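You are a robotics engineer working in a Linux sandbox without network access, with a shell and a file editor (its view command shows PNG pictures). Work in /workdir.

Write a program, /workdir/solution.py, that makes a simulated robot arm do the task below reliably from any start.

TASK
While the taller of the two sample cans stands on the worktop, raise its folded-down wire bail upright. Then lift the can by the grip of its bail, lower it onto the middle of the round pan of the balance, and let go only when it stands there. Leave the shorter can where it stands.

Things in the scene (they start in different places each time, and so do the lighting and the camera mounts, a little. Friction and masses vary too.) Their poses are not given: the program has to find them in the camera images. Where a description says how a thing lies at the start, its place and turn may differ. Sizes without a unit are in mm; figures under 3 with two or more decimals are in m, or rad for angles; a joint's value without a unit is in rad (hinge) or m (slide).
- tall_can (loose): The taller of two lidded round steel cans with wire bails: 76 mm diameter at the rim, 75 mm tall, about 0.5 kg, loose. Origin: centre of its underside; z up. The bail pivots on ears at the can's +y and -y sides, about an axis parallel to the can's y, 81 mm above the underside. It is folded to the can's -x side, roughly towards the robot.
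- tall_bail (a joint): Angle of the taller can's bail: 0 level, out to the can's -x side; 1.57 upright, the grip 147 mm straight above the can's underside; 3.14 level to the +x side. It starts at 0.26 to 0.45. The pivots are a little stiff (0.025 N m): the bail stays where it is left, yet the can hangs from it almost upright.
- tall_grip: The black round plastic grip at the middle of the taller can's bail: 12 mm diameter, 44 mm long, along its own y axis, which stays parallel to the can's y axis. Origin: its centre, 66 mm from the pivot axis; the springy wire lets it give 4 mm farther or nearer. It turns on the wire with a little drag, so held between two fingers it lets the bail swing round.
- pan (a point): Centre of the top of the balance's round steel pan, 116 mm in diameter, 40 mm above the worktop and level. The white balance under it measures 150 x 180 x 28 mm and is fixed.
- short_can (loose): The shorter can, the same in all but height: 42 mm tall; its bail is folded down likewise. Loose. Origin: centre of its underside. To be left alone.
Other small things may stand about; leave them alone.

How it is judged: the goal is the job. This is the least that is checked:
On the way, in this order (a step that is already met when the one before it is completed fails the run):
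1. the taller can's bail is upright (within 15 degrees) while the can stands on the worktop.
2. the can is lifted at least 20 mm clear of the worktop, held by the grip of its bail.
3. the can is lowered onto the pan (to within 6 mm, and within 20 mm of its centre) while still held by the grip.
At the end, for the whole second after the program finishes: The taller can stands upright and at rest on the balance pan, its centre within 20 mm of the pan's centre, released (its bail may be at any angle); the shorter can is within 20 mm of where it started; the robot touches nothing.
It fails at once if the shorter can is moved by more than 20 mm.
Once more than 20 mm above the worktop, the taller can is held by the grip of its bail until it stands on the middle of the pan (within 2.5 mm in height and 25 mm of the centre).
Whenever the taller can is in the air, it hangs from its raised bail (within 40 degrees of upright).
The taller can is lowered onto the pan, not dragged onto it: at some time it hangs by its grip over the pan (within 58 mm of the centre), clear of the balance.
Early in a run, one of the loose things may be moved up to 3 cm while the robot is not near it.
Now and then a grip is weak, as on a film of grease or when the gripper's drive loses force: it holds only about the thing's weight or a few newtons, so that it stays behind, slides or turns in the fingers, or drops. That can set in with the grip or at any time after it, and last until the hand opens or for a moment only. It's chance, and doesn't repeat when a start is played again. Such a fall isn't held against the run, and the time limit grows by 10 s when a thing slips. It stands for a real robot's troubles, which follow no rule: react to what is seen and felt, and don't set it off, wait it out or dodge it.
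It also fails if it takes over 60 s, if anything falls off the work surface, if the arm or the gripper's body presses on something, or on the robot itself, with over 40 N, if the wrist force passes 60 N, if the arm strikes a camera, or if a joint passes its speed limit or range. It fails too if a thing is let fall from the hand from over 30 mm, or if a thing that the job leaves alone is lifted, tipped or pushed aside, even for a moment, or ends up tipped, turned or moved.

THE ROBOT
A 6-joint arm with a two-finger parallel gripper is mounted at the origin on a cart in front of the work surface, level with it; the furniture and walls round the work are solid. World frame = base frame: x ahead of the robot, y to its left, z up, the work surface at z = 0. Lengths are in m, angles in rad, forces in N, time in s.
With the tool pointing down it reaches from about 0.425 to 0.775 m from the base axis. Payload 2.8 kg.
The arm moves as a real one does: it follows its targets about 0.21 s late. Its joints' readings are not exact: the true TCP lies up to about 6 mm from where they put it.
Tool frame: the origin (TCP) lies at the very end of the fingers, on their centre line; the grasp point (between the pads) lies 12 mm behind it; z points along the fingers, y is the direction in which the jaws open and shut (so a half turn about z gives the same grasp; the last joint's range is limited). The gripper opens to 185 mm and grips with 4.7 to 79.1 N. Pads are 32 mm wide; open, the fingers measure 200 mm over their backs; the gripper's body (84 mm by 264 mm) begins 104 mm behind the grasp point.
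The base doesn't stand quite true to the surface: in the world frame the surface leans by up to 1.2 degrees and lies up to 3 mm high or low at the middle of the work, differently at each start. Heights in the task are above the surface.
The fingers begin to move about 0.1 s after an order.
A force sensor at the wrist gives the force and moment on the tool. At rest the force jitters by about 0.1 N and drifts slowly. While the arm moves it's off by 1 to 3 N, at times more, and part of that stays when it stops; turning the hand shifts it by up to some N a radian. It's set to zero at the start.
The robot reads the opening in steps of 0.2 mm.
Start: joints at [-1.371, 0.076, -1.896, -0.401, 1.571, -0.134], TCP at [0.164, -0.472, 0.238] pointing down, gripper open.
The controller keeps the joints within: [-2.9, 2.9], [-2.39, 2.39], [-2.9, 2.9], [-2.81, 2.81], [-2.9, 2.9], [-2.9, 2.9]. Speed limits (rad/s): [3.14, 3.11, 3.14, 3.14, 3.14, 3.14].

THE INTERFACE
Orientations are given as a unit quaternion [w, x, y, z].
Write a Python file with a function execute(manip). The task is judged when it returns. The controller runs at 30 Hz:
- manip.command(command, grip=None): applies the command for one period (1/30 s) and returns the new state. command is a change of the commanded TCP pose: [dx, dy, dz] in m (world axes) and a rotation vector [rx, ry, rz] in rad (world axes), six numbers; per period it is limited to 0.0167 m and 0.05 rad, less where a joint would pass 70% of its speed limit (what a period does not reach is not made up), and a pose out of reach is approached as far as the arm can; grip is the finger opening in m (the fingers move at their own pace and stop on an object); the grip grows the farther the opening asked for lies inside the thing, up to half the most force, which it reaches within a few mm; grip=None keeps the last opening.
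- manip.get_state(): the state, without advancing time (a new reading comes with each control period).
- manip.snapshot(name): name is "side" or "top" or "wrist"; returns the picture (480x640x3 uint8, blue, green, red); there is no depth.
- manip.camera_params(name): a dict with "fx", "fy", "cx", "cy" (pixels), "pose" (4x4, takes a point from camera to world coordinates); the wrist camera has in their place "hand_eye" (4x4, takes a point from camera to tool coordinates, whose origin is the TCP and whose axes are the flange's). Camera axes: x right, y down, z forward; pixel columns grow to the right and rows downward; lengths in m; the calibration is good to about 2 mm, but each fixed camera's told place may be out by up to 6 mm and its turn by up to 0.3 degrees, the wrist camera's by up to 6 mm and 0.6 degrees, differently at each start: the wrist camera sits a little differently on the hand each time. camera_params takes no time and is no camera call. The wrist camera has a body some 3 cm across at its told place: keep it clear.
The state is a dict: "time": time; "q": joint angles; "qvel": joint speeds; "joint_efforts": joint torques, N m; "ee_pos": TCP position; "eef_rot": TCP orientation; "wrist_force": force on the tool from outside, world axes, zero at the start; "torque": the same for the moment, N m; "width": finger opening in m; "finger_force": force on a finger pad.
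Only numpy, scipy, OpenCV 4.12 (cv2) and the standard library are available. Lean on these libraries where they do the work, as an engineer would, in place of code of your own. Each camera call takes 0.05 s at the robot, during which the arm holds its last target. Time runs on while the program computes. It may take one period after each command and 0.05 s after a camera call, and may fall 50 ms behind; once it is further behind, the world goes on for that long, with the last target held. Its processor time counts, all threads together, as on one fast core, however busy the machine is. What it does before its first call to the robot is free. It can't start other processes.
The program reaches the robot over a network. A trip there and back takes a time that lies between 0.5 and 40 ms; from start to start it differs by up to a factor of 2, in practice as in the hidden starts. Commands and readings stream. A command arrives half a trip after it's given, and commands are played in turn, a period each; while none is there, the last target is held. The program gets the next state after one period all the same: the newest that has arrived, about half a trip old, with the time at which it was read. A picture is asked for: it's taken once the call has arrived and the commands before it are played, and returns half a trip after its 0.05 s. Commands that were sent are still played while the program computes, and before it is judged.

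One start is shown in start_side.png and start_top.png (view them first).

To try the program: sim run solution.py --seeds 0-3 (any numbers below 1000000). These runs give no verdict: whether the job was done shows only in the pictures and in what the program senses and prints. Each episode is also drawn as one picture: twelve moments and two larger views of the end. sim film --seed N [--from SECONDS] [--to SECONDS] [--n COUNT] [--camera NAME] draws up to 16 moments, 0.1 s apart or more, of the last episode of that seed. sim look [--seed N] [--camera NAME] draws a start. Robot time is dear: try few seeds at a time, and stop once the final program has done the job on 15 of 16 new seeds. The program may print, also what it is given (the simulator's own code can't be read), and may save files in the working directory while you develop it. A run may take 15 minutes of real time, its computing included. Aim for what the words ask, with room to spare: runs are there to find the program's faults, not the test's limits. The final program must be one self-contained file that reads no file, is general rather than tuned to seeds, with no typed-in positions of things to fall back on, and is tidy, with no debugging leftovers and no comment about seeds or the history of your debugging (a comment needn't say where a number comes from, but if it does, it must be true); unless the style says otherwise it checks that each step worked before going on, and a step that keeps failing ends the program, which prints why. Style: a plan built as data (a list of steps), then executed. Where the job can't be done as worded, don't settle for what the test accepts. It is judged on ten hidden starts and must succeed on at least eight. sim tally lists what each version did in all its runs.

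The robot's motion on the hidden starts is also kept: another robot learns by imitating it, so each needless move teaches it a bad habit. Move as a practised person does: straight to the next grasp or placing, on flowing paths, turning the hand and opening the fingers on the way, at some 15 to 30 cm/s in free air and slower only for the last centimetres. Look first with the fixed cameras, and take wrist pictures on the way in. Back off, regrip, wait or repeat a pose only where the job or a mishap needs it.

View /workdir/start_side.png

View /workdir/start_top.png

```bash
cd /workdir; ls -la; sim --help; nproc; python3 -V
```

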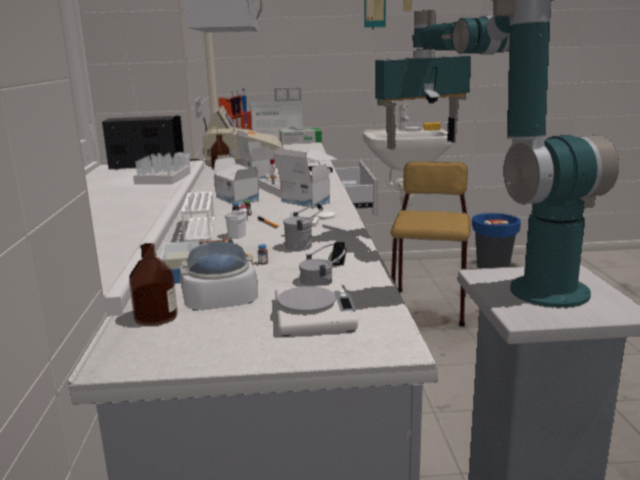

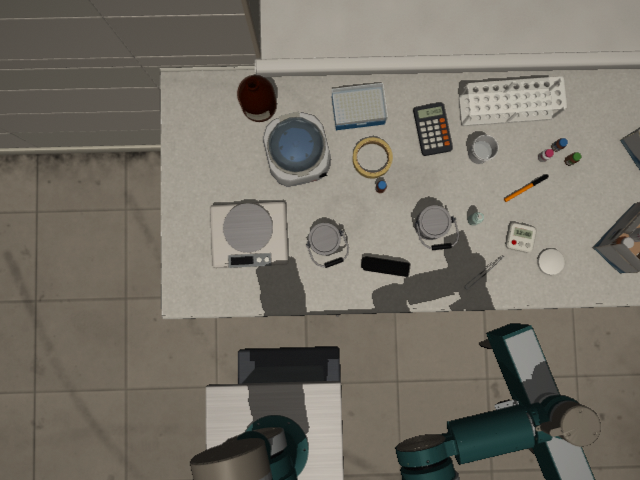

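```text
total 760
drwxr-xr-x  3 agent agent   4096 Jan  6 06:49 .
drwxr-xr-x 23 root  root    4096 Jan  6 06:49 ..
drwxr-xr-x  2 agent agent   4096 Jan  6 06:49 pics
-rw-r--r--  1 agent agent 401609 Jan  1  1970 start_side.png
-rw-r--r--  1 agent agent 357585 Jan  1  1970 start_top.png
usage: sim [-h] {run,look,film,tally} ...

positional arguments:
  {run,look,film,tally}

options:
  -h, --help            show this help message and exit
4
Python 3.13.15
```

```bash
cd /workdir; for c in run look film tally; do sim $c --help; done; ls pics; for s in 0 1 2 3 4 5; do sim look --seed $s; done; ls pics
```

```text
usage: sim run [-h] [--seeds SEEDS] [--film] program

positional arguments:
  program

options:
  -h, --help     show this help message and exit
  --seeds SEEDS
  --film
usage: sim look [-h] [--seed SEED] [--camera CAMERA]

options:
  -h, --help       show this help message and exit
  --seed SEED
  --camera CAMERA
usage: sim film [-h] [--seed SEED] [--from START] [--to STOP] [--n N]
                [--camera CAMERA]

options:
  -h, --help       show this help message and exit
  --seed SEED
  --from START
  --to STOP
  --n N
  --camera CAMERA
usage: sim tally [-h] [program]

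positional arguments:
  program

options:
  -h, --help  show this help message and exit
picture: /workdir/pics/look_1.png
picture: /workdir/pics/look_2.png
picture: /workdir/pics/look_3.png
picture: /workdir/pics/look_4.png
picture: /workdir/pics/look_5.png
picture: /workdir/pics/look_6.png
look_1.png
look_2.png
look_3.png
look_4.png
look_5.png
look_6.png
```

View /workdir/pics/look_1.png

```bash
cd /workdir; python3 -c "
import cv2
for i in range(1,7): print(cv2.imread(f'pics/look_{i}.png').shape)"; python3 -c "import matplotlib" ; pip list 2>/dev/null
```

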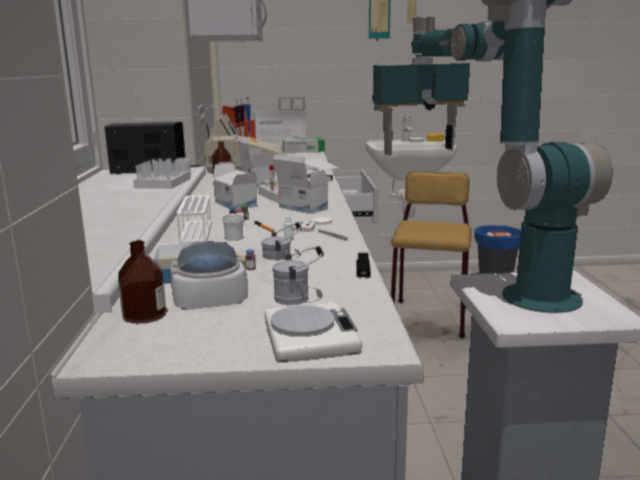

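```text
(480, 640, 3)
(480, 640, 3)
(480, 640, 3)
(480, 640, 3)
(480, 640, 3)
(480, 640, 3)
Traceback (most recent call last):
  File "<string>", line 1, in <module>
    import matplotlib
ModuleNotFoundError: No module named 'matplotlib'
```

```bash
cd /workdir; mkdir -p d; for s in $(seq 0 11); do for c in top side; do f=$(sim look --seed $s --camera $c | awk '{print $2}'); cp $f d/look_${c}_$s.png; done; done; f=$(sim look --seed 0 --camera wrist | awk '{print $2}'); cp $f d/look_wrist_0.png; python3 -c "
import cv2,numpy as np
ims=[cv2.resize(cv2.imread(f'd/look_top_{i}.png')[100:340,150:600],None,fx=1.4,fy=1.4,interpolation=cv2.INTER_CUBIC) for i in range(12)]
cv2.imwrite('d/m.png',np.vstack([np.hstack(ims[i:i+3]) for i in range(0,12,3)]))"
```

View /workdir/d/m.png

View /workdir/d/look_wrist_0.png

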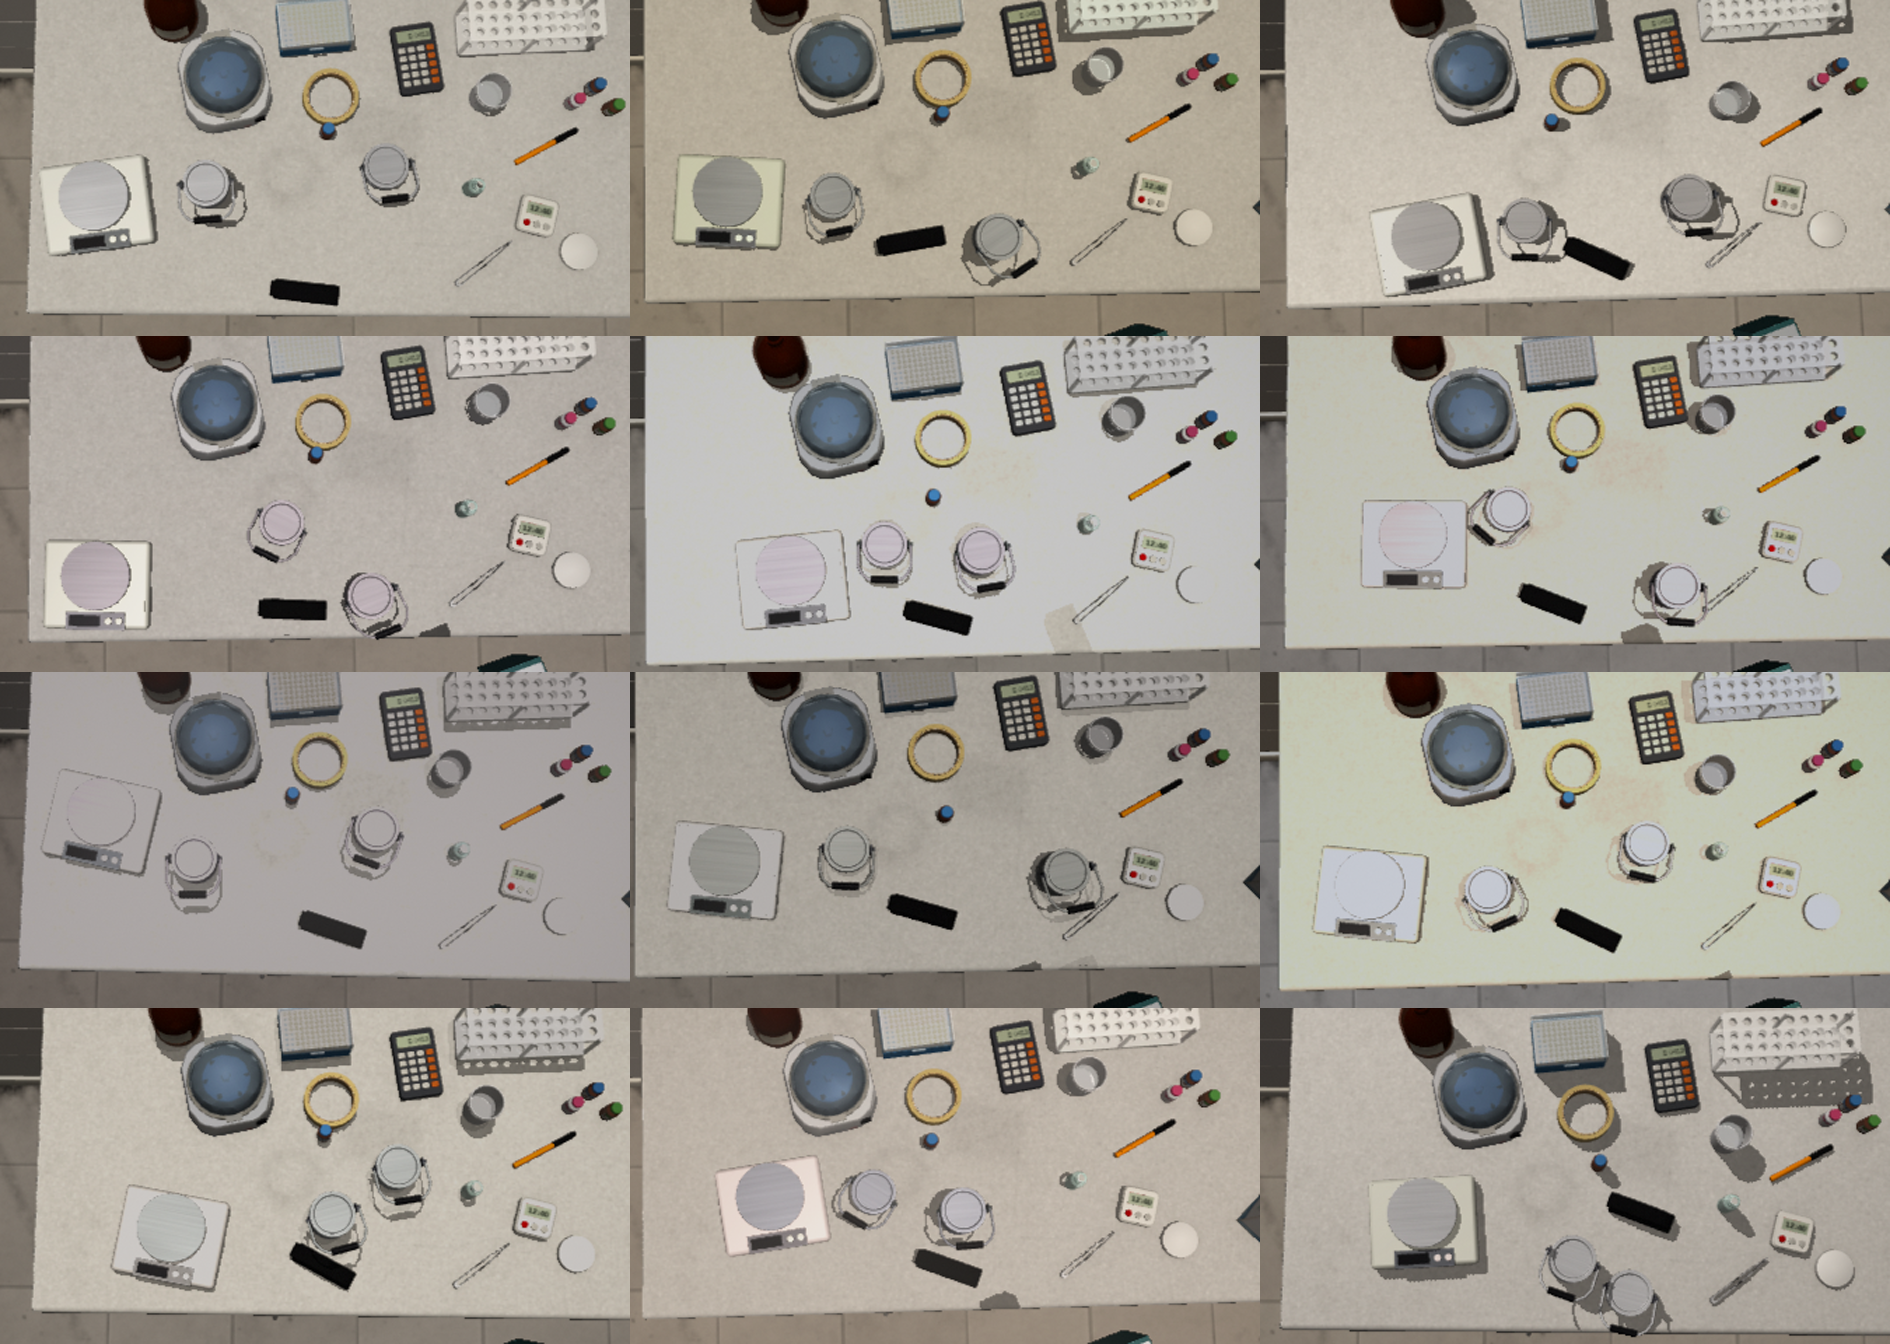

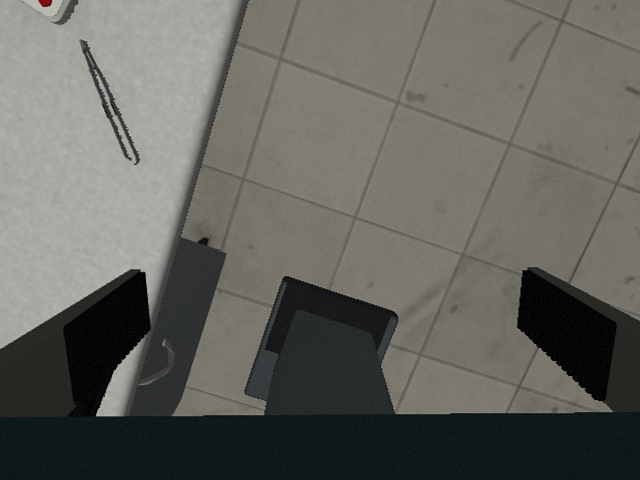

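```bash
cd /workdir; cat > probe.py <<'E'
import numpy as np, pickle, time
def execute(manip):
    d={'state':manip.get_state()}
    for n in ('top','side','wrist'):
        d[n]=manip.snapshot(n); d[n+'_p']=manip.camera_params(n)
    np.set_printoptions(precision=4,suppress=True)
    for k in d:
        if k.endswith('_p') or k=='state': print(k,d[k])
    pickle.dump(d,open(f'/workdir/d/probe_{time.time_ns()}.pkl','wb'))
E
sim run probe.py --seeds 0-1; ls d pics; sim tally
```

```text
seed 0: ran (1.55 s)
  peaks (forces smoothed over 0.04 s; joint_speed as a share of its limit): {'wrist_N': 0.15, 'joint_speed': 0.0}
  printed:
    state {'time': 0.0, 'q': array([-1.371 ,  0.0767, -1.8965, -0.4005,  1.5708, -0.134 ]), 'qvel': array([ 0.0013, -0.0007, -0.0026, -0.0007, -0.0018,  0.0001]), 'joint_efforts': array([ -0.0919, -27.2314,  23.9068,  -5.4309,  -0.0064,   0.0024]), 'ee_pos': array([ 0.1637, -0.4719,  0.2377]), 'eef_rot': array([-0.0007,  0.8148, -0.5798, -0.0007]), 'wrist_force': array([0., 0., 0.]), 'torque': array([-0.0001, -0.0011,  0.0007]), 'finger_force': 0.0, 'width': 0.18456}
    top_p {'fx': 588.8658438073995, 'fy': 588.8658438073995, 'cx': 326.234608518973, 'cy': 246.6750705232124, 'pose': array([[ 0.0027, -0.9959,  0.0907,  0.3704],
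           [-1.    , -0.0018,  0.0096, -0.1228],
           [-0.0094, -0.0907, -0.9958,  1.4035],
           [ 0.    ,  0.    ,  0.    ,  1.    ]])}
    side_p {'fx': 594.3879212481678, 'fy': 594.3879212481678, 'cx': 312.5093744385888, 'cy': 240.2706679534575, 'pose': array([[-0.9988,  0.0258, -0.0428,  0.5291],
           [ 0.0486,  0.2992, -0.953 ,  1.1318],
           [-0.0117, -0.9539, -0.3001,  0.4937],
           [ 0.    ,  0.    ,  0.    ,  1.    ]])}
    wrist_p {'fx': 440.7818484169298, 'fy': 440.7818484169298, 'cx': 321.7900497798134, 'cy': 241.66455589978327, 'hand_eye': array([[ 0.0004, -0.9747, -0.2234,  0.0733],
           [ 1.    ,  0.0004, -0.    , -0.0053],
           [ 0.0001, -0.2234,  0.9747, -0.2101],
           [ 0.    ,  0.    ,  0.    ,  1.    ]])}
seed 1: ran (1.53 s)
  peaks (forces smoothed over 0.04 s; joint_speed as a share of its limit): {'wrist_N': 0.03, 'joint_speed': 0.0}
  printed:
    state {'time': 0.0, 'q': array([-1.371 ,  0.0767, -1.8965, -0.4005,  1.5708, -0.134 ]), 'qvel': array([-0.0004,  0.0005, -0.0019, -0.0002,  0.0026,  0.0016]), 'joint_efforts': array([  0.3388, -27.528 ,  18.1488,  -5.4141,   0.0332,   0.006 ]), 'ee_pos': array([ 0.1637, -0.4719,  0.2377]), 'eef_rot': array([-0.0007,  0.8147, -0.5798, -0.0007]), 'wrist_force': array([0., 0., 0.]), 'torque': array([0.0128, 0.0086, 0.0048]), 'finger_force': 0.0, 'width': 0.18456}
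    top_p {'fx': 588.8658438073995, 'fy': 588.8658438073995, 'cx': 326.234608518973, 'cy': 246.6750705232124, 'pose': array([[-0.0192, -0.9986,  0.0499,  0.3928],
           [-0.9998,  0.0188, -0.0077, -0.1163],
           [ 0.0068, -0.0501, -0.9987,  1.3976],
           [ 0.    ,  0.    ,  0.    ,  1.    ]])}
    side_p {'fx': 594.3879212481678, 'fy': 594.3879212481678, 'cx': 312.5093744385888, 'cy': 240.2706679534575, 'pose': array([[-0.9979,  0.0112, -0.0634,  0.5548],
           [ 0.0638,  0.3071, -0.9495,  1.1428],
           [ 0.0088, -0.9516, -0.3072,  0.4975],
           [ 0.    ,  0.    ,  0.    ,  1.    ]])}
    wrist_p {'fx': 440.7818484169298, 'fy': 440.7818484169298, 'cx': 321.7900497798134, 'cy': 241.66455589978327, 'hand_eye': array([[ 0.0004, -0.9747, -0.2234,  0.0733],
           [ 1.    ,  0.0004, -0.    , -0.0053],
           [ 0.0001, -0.2234,  0.9747, -0.2101],
           [ 0.    ,  0.    ,  0.    ,  1.    ]])}
2 run
d:
look_side_0.png
look_side_1.png
look_side_10.png
look_side_11.png
look_side_2.png
look_side_3.png
look_side_4.png
look_side_5.png
look_side_6.png
look_side_7.png
look_side_8.png
look_side_9.png
look_top_0.png
look_top_1.png
look_top_10.png
look_top_11.png
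look_top_2.png
look_top_3.png
look_top_4.png
look_top_5.png
look_top_6.png
look_top_7.png
look_top_8.png
look_top_9.png
look_wrist_0.png
m.png
probe_1799218334395210145.pkl
probe_1799218335071358367.pkl

pics:
look_1.png
look_10.png
look_11.png
look_12.png
look_13.png
look_14.png
look_15.png
look_16.png
look_17.png
look_18.png
look_19.png
look_2.png
look_20.png
look_21.png
look_22.png
look_23.png
look_24.png
look_25.png
look_26.png
look_27.png
look_28.png
look_29.png
look_3.png
look_30.png
look_31.png
look_4.png
look_5.png
look_6.png
look_7.png
look_8.png
look_9.png
version 1, probe.py: 2 runs, on seeds 0-1; peak wrist force 0 N, highest fall 0 mm, largest shift of a thing to be left alone 0 mm
The program as it stands hasn't run.
```

```bash
cd /workdir; python3 -c "
import cv2,numpy as np
ims=[cv2.resize(cv2.imread(f'd/look_top_{i}.png')[165:315,165:475],None,fx=3,fy=3,interpolation=cv2.INTER_CUBIC) for i in (0,6,8,2)]
ims2=[cv2.resize(cv2.imread(f'd/look_side_{i}.png')[200:350,170:480],None,fx=3,fy=3,interpolation=cv2.INTER_CUBIC) for i in (0,6,8,2)]
cv2.imwrite('d/m.png',np.hstack([np.vstack(ims),np.vstack(ims2)]))"
```

View /workdir/d/m.png

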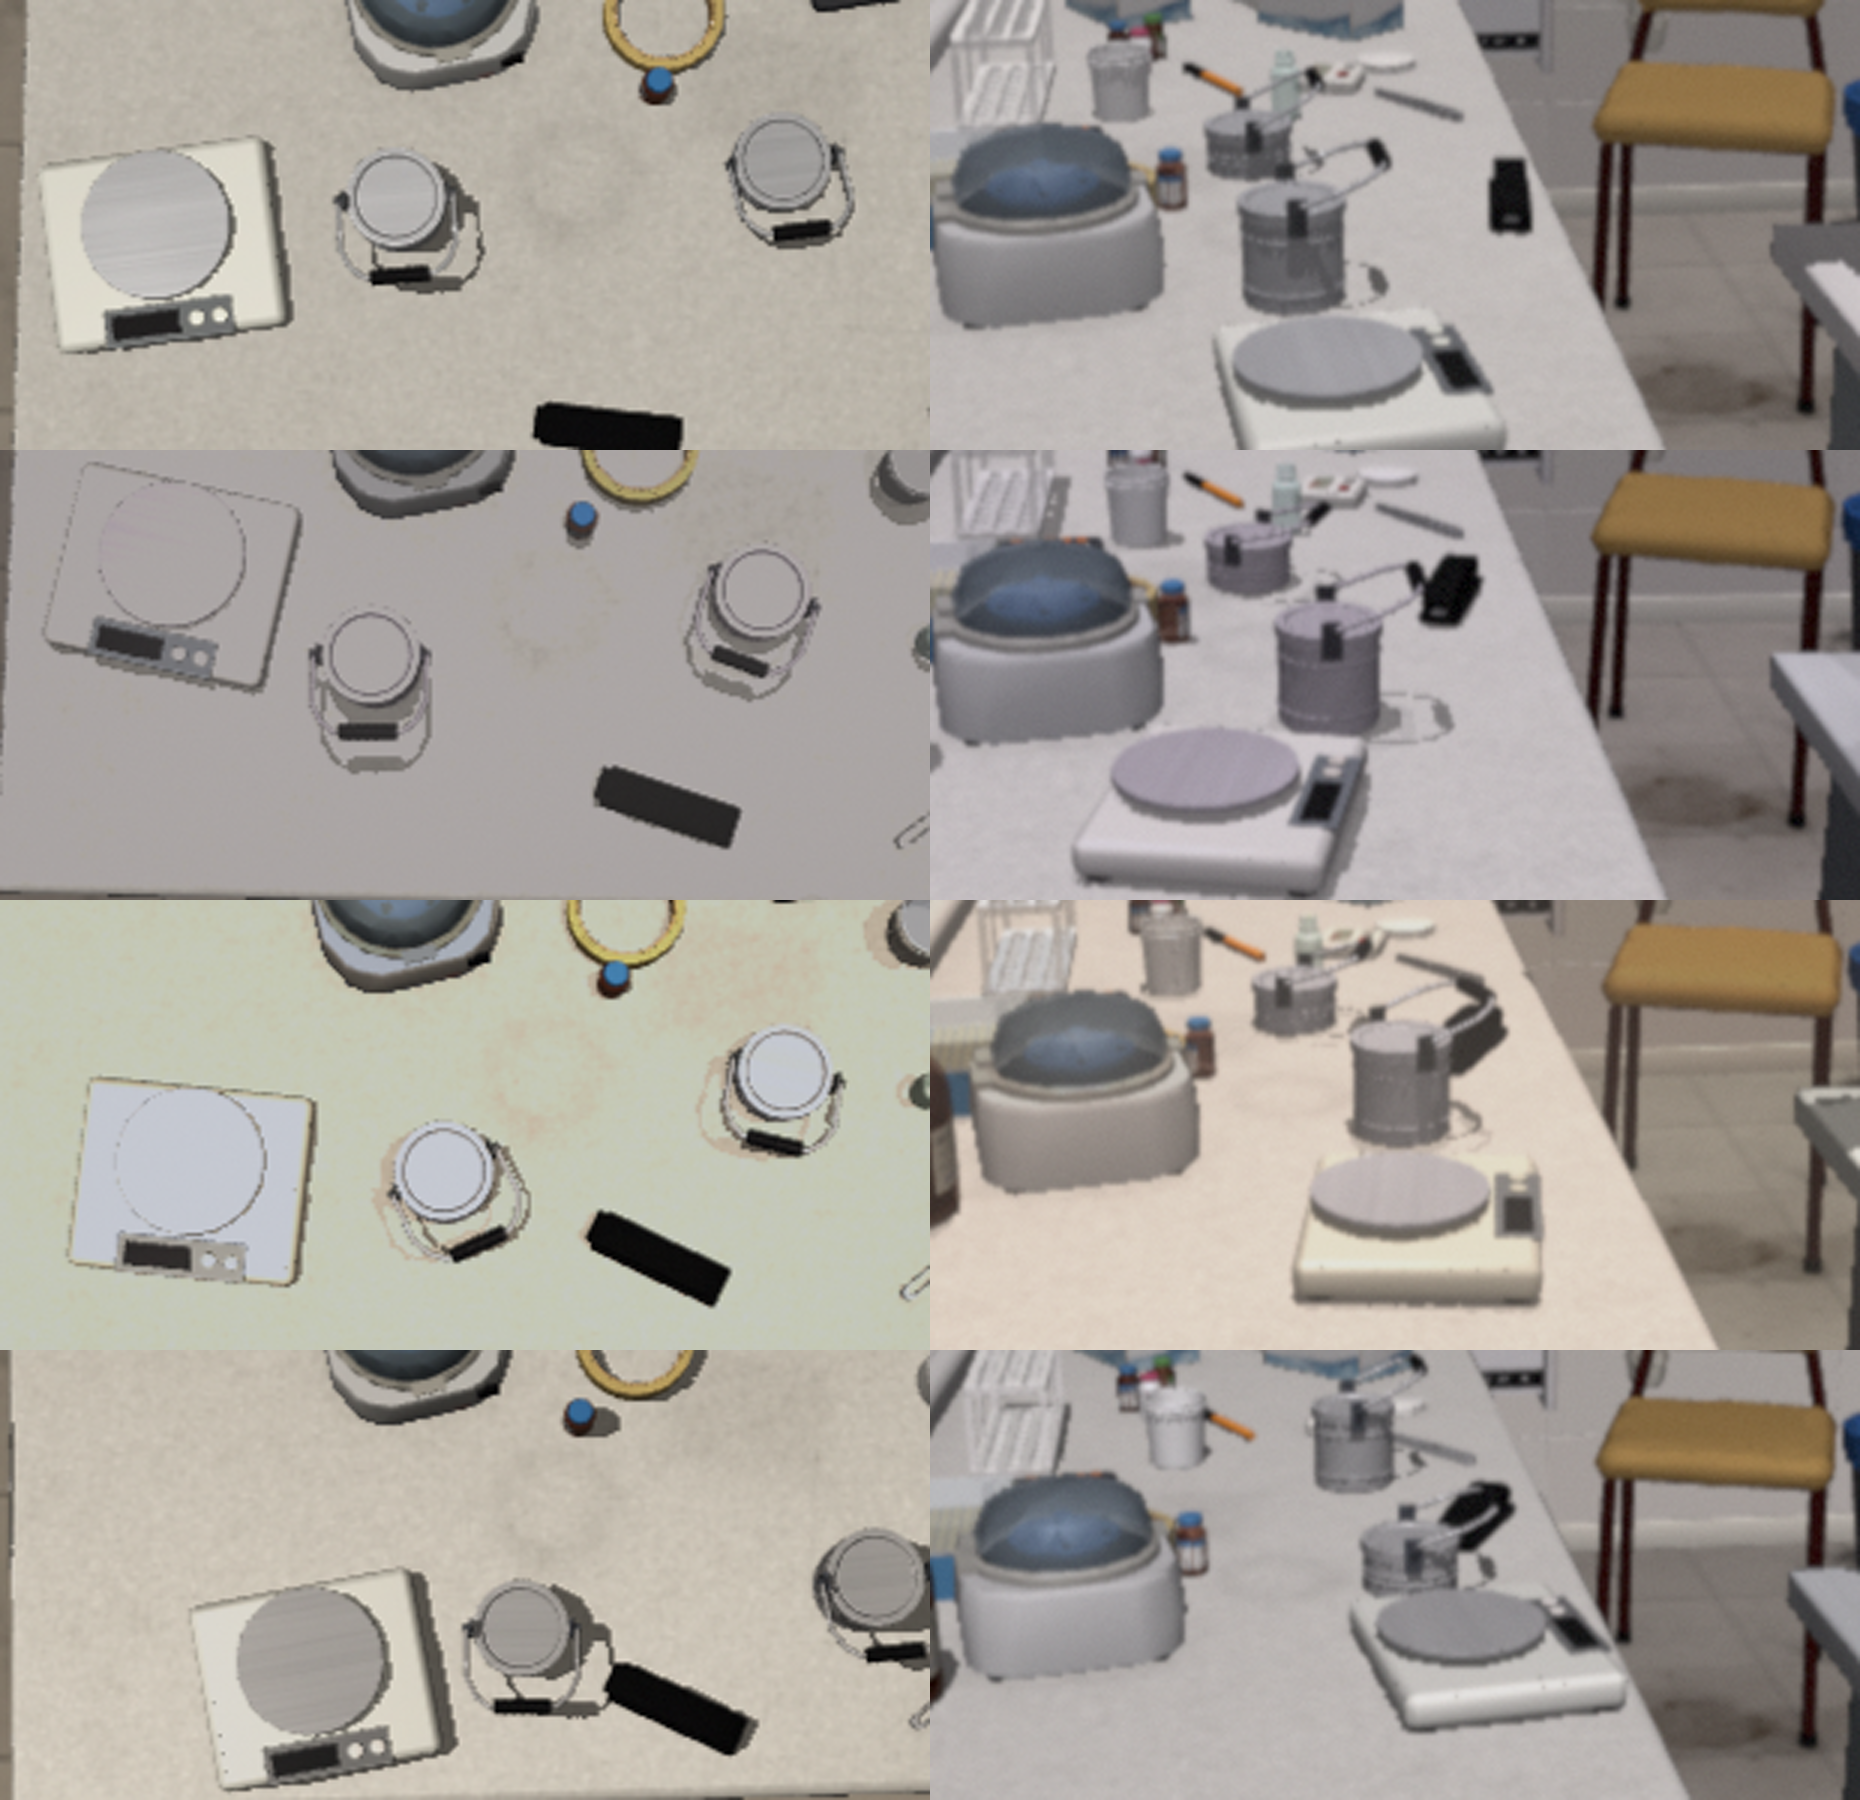

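```bash
cd /workdir; sed -i '/if k.endswith/d;/for k in d:/d' probe.py; for s in $(seq 2 13); do sim run probe.py --seeds $s >/dev/null; done; i=0; for f in $(ls d/probe_*.pkl | sort); do mv $f d/start_$i.pkl; i=$((i+1)); done; ls d/*.pkl
for s in $(seq 14 59); do for c in top side; do f=$(sim look --seed $s --camera $c | awk '{print $2}'); mv $f d/look_${c}_$s.png; done; done
python3 -c "
import cv2,numpy as np,pickle
for i in range(14):
    d=pickle.load(open(f'd/start_{i}.pkl','rb'))
    if i<12: print(i,np.abs(d['top'].astype(int)-cv2.imread(f'd/look_top_{i}.png')).mean(), d['top_p']['pose'][:3,3].round(3), d['side_p']['pose'][:3,3].round(3))
ims=[cv2.imread(f'd/look_top_{i}.png')[120:340,150:530] for i in range(14,54)]
cv2.imwrite('d/m.png',np.vstack([np.hstack(ims[i:i+5]) for i in range(0,40,5)]))"
```

View /workdir/d/m.png

```text
d/start_0.pkl
d/start_1.pkl
d/start_10.pkl
d/start_11.pkl
d/start_12.pkl
d/start_13.pkl
d/start_2.pkl
d/start_3.pkl
d/start_4.pkl
d/start_5.pkl
d/start_6.pkl
d/start_7.pkl
d/start_8.pkl
d/start_9.pkl
0 22.204970703125 [ 0.393 -0.116  1.398] [0.555 1.143 0.498]
1 22.204275173611112 [ 0.37  -0.123  1.403] [0.529 1.132 0.494]
2 0.5944997829861111 [ 0.351 -0.145  1.424] [0.55  1.13  0.512]
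3 0.5933268229166667 [ 0.343 -0.134  1.415] [0.519 1.132 0.498]
4 0.5858539496527778 [ 0.388 -0.115  1.397] [0.541 1.145 0.499]
5 0.5969780815972222 [ 0.347 -0.144  1.422] [0.558 1.124 0.507]
6 0.6131705729166667 [ 0.374 -0.143  1.428] [0.539 1.13  0.507]
7 0.6244227430555556 [ 0.358 -0.132  1.393] [0.526 1.11  0.493]
8 0.5870822482638889 [ 0.355 -0.111  1.415] [0.561 1.146 0.491]
9 0.5906217447916666 [ 0.363 -0.114  1.421] [0.554 1.121 0.473]
10 0.5751095920138889 [ 0.378 -0.134  1.43 ] [0.55  1.154 0.487]
11 0.5978450520833334 [ 0.336 -0.112  1.39 ] [0.53  1.138 0.471]
```

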